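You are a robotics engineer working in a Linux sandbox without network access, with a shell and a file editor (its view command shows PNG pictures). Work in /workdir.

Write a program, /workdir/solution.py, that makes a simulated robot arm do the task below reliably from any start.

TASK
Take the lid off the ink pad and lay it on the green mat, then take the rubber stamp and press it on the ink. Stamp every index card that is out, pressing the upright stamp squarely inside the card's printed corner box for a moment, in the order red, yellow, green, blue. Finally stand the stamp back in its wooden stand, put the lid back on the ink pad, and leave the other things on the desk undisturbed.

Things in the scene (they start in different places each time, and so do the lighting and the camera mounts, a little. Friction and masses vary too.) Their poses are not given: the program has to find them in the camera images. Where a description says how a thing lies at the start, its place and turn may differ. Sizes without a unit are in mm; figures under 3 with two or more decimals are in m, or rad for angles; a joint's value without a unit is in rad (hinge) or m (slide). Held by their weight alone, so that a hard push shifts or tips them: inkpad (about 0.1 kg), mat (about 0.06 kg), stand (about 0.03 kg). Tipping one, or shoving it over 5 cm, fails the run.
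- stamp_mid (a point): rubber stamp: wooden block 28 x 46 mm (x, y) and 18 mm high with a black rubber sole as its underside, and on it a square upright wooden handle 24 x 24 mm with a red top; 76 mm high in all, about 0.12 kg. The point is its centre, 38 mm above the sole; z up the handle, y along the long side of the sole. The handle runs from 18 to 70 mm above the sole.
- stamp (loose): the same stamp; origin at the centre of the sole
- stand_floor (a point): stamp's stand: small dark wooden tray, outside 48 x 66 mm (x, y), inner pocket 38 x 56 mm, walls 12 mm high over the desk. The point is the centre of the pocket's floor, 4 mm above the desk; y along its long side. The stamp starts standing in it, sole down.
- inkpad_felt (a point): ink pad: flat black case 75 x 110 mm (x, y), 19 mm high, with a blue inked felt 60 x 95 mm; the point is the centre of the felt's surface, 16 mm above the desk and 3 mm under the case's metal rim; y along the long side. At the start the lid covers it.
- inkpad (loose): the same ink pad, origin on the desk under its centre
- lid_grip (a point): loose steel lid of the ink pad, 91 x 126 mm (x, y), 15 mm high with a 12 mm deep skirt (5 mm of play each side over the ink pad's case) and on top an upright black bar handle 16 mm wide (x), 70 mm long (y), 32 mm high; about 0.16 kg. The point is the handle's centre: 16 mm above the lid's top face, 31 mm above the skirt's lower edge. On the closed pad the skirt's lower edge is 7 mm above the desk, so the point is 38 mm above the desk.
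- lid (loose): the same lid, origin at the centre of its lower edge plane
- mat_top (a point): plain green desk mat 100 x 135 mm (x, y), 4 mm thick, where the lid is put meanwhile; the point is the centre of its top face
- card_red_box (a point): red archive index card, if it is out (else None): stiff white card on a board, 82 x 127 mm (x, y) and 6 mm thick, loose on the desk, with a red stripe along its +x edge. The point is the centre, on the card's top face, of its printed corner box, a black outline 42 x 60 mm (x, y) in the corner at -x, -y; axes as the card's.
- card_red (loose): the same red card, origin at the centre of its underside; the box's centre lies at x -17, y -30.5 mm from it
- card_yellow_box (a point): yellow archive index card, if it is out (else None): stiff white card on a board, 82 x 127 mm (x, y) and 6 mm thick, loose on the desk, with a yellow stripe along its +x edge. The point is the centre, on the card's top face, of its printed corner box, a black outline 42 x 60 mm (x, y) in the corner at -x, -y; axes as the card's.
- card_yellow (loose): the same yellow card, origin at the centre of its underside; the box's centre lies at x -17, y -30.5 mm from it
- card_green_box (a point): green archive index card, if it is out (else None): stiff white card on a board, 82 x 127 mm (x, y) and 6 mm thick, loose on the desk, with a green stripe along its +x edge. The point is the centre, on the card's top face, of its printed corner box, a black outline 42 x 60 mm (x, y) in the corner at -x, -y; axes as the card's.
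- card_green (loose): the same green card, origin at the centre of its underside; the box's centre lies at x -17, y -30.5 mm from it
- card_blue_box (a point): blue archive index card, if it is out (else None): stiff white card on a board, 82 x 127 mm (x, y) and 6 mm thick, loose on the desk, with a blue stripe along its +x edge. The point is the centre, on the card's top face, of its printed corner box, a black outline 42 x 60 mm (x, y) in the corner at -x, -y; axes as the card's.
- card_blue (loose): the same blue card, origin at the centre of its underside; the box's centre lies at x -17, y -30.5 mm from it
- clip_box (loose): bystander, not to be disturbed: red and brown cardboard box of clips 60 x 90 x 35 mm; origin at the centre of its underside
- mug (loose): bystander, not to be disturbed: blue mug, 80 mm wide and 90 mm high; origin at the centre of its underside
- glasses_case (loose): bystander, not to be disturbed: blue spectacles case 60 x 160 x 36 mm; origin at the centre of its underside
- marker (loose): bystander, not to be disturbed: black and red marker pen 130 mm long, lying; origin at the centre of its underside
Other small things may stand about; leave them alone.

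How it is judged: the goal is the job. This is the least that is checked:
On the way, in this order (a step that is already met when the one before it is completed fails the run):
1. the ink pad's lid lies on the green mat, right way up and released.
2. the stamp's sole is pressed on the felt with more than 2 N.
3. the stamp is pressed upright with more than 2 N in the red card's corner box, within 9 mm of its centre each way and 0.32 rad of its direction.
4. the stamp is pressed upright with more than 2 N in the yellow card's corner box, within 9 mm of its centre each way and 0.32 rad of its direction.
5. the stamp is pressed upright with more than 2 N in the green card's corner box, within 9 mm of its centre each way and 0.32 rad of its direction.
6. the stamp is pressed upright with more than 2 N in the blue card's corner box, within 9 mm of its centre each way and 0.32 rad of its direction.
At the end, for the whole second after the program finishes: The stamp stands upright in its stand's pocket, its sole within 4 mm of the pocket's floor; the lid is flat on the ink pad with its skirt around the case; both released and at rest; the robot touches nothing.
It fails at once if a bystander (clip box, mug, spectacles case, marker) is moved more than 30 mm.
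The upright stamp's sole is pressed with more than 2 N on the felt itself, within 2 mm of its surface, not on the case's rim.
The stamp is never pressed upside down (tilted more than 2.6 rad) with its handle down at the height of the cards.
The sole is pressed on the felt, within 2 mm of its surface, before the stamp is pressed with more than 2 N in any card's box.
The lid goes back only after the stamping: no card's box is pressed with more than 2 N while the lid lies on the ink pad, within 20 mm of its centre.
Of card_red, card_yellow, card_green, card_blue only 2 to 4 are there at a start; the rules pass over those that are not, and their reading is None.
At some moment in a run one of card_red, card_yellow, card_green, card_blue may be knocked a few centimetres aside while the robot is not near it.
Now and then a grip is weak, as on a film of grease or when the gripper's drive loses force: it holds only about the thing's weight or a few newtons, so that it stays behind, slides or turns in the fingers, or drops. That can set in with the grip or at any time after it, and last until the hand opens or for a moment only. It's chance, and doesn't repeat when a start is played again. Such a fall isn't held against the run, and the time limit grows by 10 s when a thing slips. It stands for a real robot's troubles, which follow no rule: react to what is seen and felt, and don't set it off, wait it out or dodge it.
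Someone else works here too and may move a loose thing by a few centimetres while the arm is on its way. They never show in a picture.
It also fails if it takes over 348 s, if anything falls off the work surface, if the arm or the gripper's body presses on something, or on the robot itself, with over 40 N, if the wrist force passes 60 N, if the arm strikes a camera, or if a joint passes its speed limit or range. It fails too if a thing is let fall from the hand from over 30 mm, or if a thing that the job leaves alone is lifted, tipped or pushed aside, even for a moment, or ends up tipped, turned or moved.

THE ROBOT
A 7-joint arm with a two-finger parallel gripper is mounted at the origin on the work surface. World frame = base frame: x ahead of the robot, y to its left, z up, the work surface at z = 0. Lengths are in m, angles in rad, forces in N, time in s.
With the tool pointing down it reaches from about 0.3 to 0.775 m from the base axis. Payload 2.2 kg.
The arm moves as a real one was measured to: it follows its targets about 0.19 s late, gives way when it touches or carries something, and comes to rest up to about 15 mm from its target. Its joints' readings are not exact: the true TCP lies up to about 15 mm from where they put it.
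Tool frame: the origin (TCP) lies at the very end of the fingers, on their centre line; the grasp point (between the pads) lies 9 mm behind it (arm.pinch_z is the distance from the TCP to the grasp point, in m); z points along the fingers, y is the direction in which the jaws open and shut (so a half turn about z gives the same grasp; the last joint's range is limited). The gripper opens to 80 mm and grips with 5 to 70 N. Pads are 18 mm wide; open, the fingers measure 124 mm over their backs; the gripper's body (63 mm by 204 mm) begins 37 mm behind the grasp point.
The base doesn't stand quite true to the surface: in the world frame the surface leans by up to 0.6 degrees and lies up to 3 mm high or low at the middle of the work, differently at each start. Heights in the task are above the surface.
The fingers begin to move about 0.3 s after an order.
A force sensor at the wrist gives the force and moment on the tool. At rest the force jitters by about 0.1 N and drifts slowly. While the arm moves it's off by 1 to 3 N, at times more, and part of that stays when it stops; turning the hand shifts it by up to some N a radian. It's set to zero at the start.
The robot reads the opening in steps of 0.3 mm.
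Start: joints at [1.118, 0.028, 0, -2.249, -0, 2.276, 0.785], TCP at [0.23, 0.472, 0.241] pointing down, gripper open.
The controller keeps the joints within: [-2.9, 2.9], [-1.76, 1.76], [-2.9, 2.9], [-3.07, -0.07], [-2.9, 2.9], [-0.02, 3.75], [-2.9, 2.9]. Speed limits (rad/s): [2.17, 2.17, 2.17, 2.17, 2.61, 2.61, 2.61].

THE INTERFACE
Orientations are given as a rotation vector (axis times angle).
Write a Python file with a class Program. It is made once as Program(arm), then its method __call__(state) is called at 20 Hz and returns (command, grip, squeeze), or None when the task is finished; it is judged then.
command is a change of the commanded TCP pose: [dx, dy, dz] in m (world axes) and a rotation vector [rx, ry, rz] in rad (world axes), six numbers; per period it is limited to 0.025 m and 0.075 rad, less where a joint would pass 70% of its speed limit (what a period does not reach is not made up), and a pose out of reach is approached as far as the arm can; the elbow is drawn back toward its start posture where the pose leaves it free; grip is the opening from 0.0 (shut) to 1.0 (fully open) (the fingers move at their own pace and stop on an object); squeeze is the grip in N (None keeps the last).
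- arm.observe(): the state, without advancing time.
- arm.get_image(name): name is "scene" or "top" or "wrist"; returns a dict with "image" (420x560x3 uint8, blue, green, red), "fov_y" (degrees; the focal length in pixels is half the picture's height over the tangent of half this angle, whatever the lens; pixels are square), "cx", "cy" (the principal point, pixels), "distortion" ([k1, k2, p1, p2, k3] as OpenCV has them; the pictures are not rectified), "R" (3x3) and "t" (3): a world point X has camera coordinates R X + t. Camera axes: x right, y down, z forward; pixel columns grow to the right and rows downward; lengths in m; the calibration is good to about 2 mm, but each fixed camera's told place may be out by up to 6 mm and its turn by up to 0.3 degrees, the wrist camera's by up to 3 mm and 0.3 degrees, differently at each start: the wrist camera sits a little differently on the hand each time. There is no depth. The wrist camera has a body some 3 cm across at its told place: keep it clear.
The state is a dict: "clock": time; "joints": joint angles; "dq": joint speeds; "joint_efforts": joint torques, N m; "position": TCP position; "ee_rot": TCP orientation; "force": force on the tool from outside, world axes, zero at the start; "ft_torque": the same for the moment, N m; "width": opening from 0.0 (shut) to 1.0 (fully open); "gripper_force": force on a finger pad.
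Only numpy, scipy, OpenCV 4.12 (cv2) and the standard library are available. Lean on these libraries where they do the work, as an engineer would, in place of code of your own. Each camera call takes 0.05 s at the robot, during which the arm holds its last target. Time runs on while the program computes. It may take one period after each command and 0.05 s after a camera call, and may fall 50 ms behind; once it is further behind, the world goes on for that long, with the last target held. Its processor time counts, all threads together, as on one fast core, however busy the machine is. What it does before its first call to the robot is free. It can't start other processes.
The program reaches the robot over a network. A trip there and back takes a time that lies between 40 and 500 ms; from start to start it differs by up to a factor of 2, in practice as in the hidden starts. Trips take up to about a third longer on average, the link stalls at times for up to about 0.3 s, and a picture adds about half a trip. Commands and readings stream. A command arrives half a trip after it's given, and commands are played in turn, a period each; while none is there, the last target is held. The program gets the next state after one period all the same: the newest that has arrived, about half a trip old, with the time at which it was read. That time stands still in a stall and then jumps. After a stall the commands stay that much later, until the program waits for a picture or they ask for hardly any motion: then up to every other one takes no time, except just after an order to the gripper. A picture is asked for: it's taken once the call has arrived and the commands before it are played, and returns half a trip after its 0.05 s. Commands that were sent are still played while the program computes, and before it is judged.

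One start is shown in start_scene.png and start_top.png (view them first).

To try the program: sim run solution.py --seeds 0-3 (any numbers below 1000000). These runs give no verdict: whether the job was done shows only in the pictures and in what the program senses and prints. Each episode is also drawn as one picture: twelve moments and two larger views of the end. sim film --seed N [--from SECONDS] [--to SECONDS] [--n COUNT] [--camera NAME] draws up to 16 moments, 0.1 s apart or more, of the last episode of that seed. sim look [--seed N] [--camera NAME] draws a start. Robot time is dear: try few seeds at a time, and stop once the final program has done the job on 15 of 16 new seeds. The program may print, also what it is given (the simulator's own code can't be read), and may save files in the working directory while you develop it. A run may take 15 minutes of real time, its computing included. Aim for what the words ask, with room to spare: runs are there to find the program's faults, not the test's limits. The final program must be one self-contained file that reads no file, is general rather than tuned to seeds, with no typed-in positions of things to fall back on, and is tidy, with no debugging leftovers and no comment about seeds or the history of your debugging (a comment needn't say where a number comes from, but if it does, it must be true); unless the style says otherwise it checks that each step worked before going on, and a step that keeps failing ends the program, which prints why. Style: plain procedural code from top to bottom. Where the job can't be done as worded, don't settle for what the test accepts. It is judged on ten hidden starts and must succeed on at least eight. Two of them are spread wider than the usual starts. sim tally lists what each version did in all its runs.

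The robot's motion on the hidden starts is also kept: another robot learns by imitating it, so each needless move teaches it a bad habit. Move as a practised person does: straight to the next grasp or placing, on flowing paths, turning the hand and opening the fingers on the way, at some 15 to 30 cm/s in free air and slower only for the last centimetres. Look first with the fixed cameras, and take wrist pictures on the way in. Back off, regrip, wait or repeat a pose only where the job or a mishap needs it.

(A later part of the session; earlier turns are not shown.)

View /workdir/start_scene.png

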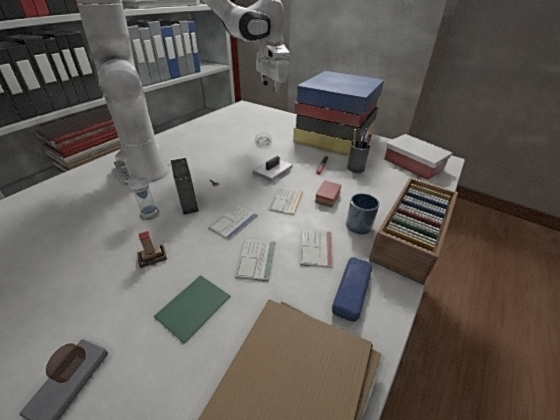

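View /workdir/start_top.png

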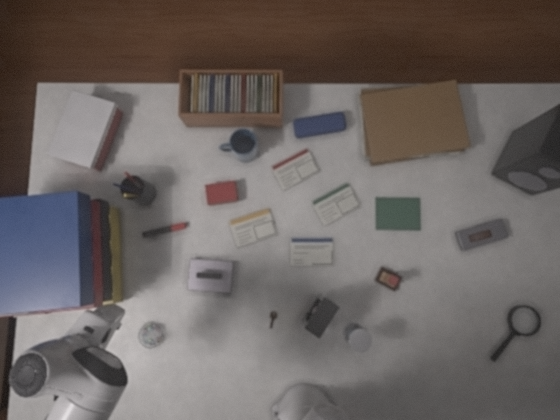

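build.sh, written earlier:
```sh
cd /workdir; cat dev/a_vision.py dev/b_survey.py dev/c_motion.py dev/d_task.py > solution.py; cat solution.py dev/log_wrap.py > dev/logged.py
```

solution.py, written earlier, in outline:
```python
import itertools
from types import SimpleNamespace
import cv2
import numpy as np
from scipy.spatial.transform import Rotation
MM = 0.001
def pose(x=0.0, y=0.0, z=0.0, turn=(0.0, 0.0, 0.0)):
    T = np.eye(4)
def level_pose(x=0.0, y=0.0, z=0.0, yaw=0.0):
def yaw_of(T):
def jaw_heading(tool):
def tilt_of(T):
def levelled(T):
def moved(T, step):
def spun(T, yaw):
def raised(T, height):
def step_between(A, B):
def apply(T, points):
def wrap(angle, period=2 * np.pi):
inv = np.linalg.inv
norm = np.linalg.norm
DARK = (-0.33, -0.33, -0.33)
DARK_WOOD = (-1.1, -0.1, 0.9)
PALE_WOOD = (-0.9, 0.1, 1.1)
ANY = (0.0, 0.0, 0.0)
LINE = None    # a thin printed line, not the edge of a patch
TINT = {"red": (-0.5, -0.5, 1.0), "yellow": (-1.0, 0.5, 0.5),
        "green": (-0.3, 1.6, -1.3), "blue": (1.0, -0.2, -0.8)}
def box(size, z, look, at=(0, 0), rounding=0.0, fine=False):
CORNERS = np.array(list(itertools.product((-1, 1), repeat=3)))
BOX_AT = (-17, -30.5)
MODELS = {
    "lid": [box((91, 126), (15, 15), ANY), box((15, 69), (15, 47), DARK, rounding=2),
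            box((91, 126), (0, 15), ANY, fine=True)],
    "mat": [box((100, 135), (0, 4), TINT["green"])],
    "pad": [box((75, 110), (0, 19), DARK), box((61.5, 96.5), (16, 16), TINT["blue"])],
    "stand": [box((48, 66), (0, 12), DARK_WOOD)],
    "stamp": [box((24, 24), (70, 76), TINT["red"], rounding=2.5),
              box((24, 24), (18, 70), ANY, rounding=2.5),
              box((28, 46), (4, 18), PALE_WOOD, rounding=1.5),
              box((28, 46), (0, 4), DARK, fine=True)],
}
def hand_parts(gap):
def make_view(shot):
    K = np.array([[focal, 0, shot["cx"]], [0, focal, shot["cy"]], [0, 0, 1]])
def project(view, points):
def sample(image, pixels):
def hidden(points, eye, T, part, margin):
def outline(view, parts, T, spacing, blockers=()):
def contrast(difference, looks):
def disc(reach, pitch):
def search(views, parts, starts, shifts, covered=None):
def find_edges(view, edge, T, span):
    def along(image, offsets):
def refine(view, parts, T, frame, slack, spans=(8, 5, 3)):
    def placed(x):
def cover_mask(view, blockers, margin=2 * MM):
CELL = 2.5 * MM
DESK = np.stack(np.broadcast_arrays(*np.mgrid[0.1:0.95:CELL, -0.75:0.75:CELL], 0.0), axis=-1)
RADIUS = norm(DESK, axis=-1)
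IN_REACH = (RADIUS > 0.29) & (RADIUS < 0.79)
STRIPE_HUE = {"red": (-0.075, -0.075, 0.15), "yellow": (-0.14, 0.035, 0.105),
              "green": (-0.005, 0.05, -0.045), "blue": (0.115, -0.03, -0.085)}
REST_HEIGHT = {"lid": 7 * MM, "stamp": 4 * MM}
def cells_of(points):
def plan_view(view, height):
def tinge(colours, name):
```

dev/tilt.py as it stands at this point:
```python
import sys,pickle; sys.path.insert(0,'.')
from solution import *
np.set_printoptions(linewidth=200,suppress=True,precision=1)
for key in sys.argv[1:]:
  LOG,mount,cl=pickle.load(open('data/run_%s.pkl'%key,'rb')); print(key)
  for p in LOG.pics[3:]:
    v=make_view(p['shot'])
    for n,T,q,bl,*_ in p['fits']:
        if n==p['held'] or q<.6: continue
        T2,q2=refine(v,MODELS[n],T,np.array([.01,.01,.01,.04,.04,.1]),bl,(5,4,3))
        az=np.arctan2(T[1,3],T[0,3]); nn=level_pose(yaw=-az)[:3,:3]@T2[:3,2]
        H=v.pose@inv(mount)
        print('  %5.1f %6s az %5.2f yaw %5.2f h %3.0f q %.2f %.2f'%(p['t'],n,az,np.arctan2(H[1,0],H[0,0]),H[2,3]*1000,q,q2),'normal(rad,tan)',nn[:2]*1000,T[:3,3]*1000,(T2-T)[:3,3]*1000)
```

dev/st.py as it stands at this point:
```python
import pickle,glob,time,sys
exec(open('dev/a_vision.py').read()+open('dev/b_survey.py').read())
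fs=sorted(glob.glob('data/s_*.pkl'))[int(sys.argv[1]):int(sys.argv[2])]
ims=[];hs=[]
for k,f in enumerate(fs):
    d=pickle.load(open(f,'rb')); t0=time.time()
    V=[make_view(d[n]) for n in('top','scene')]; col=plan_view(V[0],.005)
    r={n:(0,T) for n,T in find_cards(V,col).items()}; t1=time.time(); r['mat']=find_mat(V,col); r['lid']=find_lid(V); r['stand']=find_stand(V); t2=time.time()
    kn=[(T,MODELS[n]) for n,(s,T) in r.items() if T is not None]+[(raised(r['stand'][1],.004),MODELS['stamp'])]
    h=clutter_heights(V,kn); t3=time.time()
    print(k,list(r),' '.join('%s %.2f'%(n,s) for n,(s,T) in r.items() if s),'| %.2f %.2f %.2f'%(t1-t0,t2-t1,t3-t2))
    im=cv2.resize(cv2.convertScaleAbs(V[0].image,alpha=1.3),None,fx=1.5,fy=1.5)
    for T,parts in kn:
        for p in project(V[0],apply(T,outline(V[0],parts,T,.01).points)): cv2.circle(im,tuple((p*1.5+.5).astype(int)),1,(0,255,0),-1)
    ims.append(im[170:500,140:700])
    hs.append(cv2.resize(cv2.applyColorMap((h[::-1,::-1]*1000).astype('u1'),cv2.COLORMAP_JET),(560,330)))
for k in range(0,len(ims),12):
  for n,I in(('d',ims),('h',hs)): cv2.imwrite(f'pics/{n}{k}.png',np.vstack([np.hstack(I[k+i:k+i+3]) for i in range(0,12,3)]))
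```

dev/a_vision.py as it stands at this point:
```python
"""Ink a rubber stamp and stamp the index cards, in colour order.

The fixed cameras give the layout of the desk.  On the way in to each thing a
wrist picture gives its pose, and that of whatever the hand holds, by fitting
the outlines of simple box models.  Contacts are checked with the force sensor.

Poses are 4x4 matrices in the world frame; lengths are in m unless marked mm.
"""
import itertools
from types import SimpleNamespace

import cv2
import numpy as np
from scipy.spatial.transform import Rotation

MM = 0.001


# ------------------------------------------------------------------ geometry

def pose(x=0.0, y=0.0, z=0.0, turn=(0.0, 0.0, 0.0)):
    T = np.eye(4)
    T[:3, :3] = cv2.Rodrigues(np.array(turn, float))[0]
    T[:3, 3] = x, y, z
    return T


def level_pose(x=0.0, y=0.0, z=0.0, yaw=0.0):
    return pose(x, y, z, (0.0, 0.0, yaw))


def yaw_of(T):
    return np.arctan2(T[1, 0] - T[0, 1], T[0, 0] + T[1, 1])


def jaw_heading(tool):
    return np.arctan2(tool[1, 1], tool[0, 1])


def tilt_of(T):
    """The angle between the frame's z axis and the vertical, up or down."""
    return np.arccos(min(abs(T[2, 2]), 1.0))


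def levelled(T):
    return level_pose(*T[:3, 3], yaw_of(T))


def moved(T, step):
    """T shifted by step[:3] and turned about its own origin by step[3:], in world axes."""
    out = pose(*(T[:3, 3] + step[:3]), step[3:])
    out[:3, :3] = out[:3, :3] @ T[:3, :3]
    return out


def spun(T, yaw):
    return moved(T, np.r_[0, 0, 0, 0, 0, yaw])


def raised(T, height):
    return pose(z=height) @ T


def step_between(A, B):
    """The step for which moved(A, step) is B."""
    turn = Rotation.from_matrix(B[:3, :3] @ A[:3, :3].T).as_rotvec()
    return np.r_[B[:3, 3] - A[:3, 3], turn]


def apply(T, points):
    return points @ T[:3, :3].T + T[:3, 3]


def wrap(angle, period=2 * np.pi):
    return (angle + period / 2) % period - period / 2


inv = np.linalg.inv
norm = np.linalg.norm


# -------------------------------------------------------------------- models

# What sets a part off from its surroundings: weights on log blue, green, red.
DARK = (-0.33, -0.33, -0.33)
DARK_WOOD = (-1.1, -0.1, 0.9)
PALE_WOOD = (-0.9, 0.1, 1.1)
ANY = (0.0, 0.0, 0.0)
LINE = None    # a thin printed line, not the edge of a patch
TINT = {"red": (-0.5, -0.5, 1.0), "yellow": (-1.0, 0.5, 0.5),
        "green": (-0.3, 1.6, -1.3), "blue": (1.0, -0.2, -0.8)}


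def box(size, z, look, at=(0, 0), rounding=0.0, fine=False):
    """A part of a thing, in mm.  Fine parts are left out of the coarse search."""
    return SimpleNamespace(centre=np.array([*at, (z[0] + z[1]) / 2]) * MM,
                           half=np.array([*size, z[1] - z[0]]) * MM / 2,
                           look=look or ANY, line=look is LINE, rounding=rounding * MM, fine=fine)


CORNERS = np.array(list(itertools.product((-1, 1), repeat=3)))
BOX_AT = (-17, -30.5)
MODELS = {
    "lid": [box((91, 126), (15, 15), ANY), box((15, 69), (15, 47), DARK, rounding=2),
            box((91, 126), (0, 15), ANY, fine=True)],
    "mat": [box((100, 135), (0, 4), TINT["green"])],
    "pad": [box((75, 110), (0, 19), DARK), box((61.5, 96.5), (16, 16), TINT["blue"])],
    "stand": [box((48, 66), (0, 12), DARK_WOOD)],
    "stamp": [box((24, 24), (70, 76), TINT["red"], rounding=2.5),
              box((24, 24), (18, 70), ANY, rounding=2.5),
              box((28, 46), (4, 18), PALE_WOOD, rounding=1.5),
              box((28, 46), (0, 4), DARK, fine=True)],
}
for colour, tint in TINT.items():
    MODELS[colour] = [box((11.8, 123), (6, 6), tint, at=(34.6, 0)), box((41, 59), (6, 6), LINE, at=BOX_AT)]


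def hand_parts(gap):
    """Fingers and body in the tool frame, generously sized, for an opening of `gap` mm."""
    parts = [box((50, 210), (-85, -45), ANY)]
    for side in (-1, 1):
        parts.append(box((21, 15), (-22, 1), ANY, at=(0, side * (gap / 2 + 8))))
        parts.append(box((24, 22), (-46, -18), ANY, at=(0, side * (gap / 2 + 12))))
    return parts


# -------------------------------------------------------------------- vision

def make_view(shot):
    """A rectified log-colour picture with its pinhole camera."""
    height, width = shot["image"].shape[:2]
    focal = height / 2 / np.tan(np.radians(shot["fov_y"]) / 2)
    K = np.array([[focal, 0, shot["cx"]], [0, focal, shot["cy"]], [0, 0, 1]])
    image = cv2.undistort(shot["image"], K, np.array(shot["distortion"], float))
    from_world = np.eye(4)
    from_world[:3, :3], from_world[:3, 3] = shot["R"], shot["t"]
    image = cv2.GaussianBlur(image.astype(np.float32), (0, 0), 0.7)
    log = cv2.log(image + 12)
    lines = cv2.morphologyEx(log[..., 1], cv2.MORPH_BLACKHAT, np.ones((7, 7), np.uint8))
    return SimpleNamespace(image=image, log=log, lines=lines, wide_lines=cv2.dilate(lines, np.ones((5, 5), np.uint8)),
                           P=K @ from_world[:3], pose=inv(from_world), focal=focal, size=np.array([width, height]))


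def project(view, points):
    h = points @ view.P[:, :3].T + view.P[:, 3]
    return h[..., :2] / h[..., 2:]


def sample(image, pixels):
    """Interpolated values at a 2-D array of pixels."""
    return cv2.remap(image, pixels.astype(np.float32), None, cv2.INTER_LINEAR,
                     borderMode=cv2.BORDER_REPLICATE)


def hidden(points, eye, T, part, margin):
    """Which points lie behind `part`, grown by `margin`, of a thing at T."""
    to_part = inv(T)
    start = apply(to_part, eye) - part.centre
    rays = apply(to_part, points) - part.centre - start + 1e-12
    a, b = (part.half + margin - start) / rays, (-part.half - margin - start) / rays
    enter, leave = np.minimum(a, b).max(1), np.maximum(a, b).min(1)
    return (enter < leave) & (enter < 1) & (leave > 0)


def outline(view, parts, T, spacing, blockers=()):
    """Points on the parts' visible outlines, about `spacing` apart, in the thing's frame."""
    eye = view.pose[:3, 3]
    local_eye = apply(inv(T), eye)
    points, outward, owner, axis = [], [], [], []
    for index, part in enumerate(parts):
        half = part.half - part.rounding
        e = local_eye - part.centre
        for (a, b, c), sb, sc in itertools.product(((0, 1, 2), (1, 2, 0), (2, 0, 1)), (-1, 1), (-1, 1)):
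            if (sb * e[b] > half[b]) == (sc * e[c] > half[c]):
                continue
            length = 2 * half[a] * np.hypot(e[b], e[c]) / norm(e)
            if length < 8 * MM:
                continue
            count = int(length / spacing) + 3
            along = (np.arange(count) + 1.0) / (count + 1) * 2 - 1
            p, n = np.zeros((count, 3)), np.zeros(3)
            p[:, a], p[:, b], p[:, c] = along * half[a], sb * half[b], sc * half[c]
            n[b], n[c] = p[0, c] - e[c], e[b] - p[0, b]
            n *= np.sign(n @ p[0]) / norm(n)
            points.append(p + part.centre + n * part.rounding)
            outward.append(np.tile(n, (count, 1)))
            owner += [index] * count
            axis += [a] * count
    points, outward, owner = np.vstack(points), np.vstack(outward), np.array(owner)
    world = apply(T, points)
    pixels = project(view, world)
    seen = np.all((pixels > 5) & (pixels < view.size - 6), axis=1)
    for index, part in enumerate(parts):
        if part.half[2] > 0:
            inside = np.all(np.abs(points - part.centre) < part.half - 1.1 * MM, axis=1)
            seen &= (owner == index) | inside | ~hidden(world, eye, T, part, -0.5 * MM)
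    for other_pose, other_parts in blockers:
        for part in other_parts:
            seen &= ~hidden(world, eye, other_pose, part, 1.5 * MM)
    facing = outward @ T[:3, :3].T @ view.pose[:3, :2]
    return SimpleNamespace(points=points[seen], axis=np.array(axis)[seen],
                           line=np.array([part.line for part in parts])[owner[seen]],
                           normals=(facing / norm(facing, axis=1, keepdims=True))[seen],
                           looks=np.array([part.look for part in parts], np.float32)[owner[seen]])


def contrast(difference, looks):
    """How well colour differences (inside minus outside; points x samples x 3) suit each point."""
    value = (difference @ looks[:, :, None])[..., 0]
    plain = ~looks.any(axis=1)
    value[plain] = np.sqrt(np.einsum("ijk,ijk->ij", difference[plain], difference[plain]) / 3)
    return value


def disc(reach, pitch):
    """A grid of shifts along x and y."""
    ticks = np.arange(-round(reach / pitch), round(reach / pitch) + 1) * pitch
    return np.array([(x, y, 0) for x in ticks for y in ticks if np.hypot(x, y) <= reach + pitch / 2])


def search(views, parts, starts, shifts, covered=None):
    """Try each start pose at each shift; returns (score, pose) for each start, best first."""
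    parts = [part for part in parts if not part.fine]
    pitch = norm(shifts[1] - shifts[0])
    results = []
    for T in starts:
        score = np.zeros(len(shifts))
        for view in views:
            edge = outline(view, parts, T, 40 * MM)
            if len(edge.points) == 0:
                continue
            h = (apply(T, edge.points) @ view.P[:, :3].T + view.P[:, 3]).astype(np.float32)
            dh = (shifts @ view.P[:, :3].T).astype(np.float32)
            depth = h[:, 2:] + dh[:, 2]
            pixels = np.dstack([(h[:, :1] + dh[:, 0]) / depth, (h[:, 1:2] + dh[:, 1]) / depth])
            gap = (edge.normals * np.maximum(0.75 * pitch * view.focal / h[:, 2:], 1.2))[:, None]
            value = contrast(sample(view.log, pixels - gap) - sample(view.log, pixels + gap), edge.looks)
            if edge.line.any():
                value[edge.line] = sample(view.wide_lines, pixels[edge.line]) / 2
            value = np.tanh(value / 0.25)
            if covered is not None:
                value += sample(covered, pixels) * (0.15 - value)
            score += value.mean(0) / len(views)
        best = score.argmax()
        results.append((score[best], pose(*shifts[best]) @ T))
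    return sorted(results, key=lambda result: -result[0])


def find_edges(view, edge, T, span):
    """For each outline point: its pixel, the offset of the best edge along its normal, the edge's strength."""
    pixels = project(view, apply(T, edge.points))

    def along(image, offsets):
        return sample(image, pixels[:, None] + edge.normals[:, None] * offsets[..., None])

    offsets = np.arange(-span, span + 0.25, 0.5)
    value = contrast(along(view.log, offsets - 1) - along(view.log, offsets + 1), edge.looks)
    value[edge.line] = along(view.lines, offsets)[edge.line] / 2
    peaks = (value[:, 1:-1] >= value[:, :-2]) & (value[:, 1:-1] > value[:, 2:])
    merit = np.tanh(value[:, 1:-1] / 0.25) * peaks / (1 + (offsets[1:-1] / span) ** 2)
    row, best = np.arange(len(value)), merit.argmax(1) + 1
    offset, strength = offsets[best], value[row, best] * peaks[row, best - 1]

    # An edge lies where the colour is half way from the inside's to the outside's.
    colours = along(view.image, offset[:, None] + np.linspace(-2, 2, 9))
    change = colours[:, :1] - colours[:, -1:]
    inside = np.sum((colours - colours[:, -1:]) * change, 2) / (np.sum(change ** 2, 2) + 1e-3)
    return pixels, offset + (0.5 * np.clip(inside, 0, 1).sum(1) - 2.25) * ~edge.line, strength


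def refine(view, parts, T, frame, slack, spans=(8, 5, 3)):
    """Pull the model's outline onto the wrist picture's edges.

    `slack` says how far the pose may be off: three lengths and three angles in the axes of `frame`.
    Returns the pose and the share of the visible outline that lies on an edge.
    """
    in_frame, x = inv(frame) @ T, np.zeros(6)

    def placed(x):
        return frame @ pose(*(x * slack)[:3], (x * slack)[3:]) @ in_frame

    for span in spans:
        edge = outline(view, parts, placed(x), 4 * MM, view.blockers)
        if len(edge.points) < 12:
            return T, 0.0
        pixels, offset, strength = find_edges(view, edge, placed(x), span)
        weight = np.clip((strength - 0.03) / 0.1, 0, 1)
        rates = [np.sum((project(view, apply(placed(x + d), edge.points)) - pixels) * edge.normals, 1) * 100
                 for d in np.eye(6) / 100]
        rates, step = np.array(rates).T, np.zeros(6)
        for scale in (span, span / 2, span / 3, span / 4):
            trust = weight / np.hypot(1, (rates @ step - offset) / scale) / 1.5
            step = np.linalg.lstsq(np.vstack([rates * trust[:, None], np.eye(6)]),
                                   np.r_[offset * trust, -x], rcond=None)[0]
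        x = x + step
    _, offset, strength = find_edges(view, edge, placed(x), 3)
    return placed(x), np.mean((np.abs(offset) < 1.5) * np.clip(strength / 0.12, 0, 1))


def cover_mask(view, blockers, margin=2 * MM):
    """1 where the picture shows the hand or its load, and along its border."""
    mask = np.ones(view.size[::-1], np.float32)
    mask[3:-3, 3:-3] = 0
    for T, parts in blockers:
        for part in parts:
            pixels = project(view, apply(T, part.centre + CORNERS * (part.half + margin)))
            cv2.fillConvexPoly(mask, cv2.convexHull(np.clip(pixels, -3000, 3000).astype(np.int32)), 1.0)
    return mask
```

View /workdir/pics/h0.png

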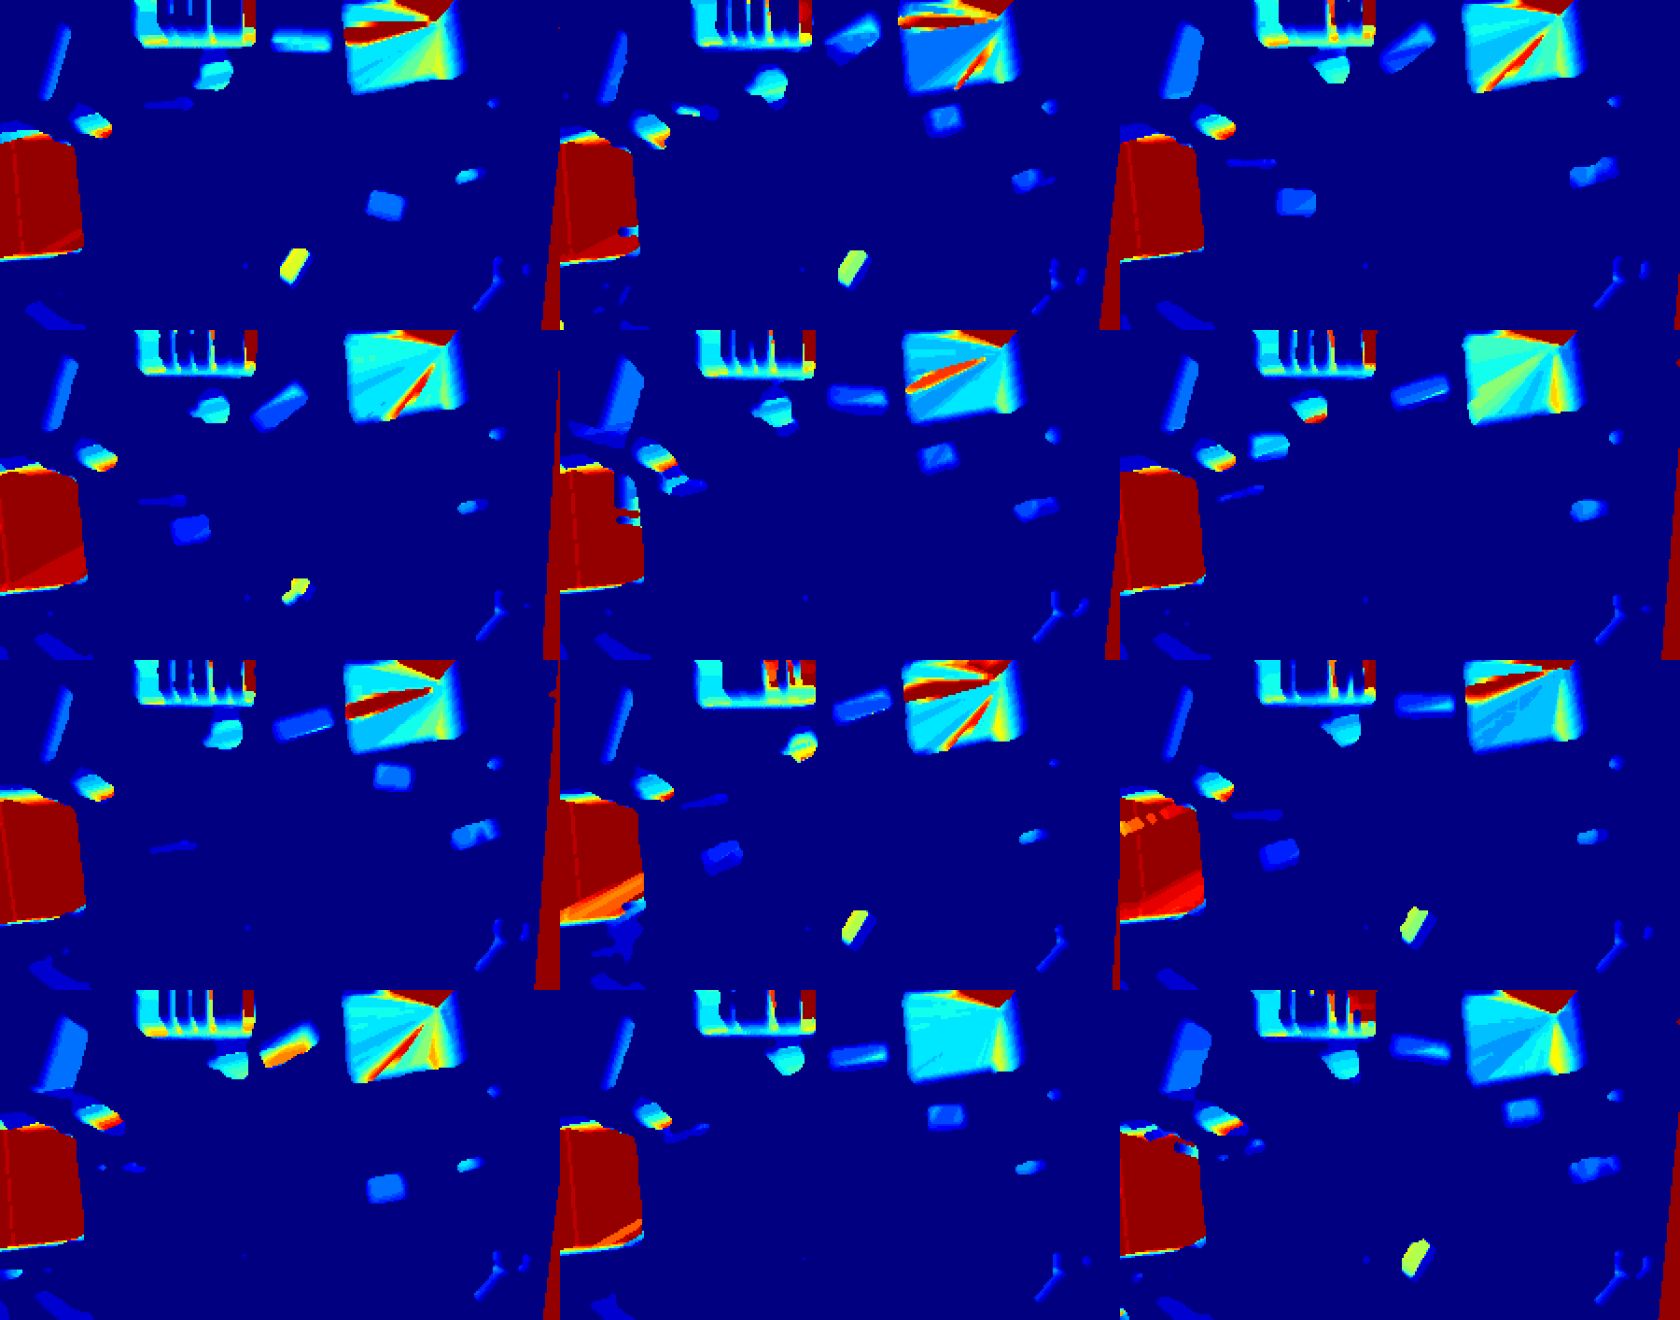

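```bash
cd /workdir; cat > dev/bench.py <<'E'
import sys,pickle,time; sys.path.insert(0,'.')
from solution import *
robot.arm=SimpleNamespace(pinch_z=.0088)
rng=np.random.default_rng(0); ims=[]
for key in sys.argv[1:]:
  LOG,mount,cl=pickle.load(open('data/run_%s.pkl'%key,'rb')); R={'lid':[],'stamp':[]}; base=[]; shown=0
  for p in LOG.pics[3:26]:
    if not p['held']: continue
    v=make_view(p['shot']); v.tool=v.pose@inv(mount)
    robot.state=min(LOG.ticks,key=lambda l:abs(l['clock']-p['t']-.4))
    v.blockers=[(v.tool,hand_parts(gap()))]
    G=inv(v.tool)@[f for f in p['fits'] if f[0]==p['held']][0][1]; robot.held=p['held']
    k=round(np.arctan2(inv(G)[1,1],inv(G)[0,1])/(np.pi/2))+1; lean=min((0,.3,-.3),key=lambda l:norm(step_between(grasp_pose(robot.held,k,l),inv(G))[3:]))
    robot.grasp=grasp_pose(robot.held,k,lean)
    if robot.held=='lid': jc=[G[1,3]]
    for pert in (0,1,1,1):
        robot.jaw_centres=list(jc)
        robot.in_hand=pose(z=-.0088)@pose(pert*rng.uniform(-.004,.004),0,pert*rng.uniform(-.012,.012),(0,pert*rng.uniform(-.2,.2),0))@pose(z=.0088)@G
        check_grip(v); d=step_between(G,robot.in_hand)[[0,2,4]]*1000
        if pert: R[robot.held].append(d)
        else:
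            base.append(d)
            if robot.held=='stamp' and shown<2 and p['t']>24:
                shown+=1; im=cv2.resize(np.clip(v.image*1.3,0,255).astype('u1')[190:420,180:340],None,fx=3,fy=3); T=v.tool@robot.in_hand
                for x in project(v,apply(T,outline(v,MODELS['stamp'],T,.004,v.blockers).points)): cv2.circle(im,tuple(((x+.5-(180,190))*3).astype(int)),2,(0,255,0),-1)
                ims.append(im)
  for n,r in R.items():
    r=np.abs(r); print(key,n,len(r),'good %.2f'%np.mean((r[:,0]<2.5)&(r[:,1]<4)&(r[:,2]<50)),'median',np.round(np.median(r,0),1),end='   ')
  print('unperturbed max',np.round(np.abs(base).max(0),1))
cv2.imwrite('pics/b.png',np.vstack([np.hstack(ims[0::2]),np.hstack(ims[1::2])]))
E
python3 - <<'E'
s=open('dev/a_vision.py').read()
s=s.replace("box((21, 15), (-22, 1), ANY, at=(0, side * (gap / 2 + 8)))","box((21, 11), (-22, 1), ANY, at=(0, side * (gap / 2 + 10)))").replace("box((24, 22), (-46, -18), ANY, at=(0, side * (gap / 2 + 12)))","box((24, 18), (-46, -18), ANY, at=(0, side * (gap / 2 + 14)))")
open('dev/a_vision.py','w').write(s)
E
sh dev/build.sh; OMP_NUM_THREADS=1 python3 dev/bench.py 3079 4132 7151 4947
```

View /workdir/pics/b.png

```text
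3079 lid 6 good 1.00 median [ 0.2  0.3 11. ]   3079 stamp 57 good 0.21 median [ 3.6  2.1 98.3]   unperturbed max [0.8 1.3 4.6]
4132 lid 6 good 1.00 median [ 0.5  0.3 12. ]   4132 stamp 36 good 0.33 median [ 1.2  1.  55.2]   unperturbed max [ 1.   0.7 58.4]
7151 lid 9 good 0.33 median [ 0.7  1.2 62.3]   7151 stamp 30 good 0.73 median [ 1.3  2.5 17.2]   unperturbed max [1.  1.6 8.7]
4947 lid 6 good 0.83 median [ 0.1  0.3 17.5]   4947 stamp 24 good 0.25 median [ 3.6  6.  42.8]   unperturbed max [ 3.9  9.  31.7]
```

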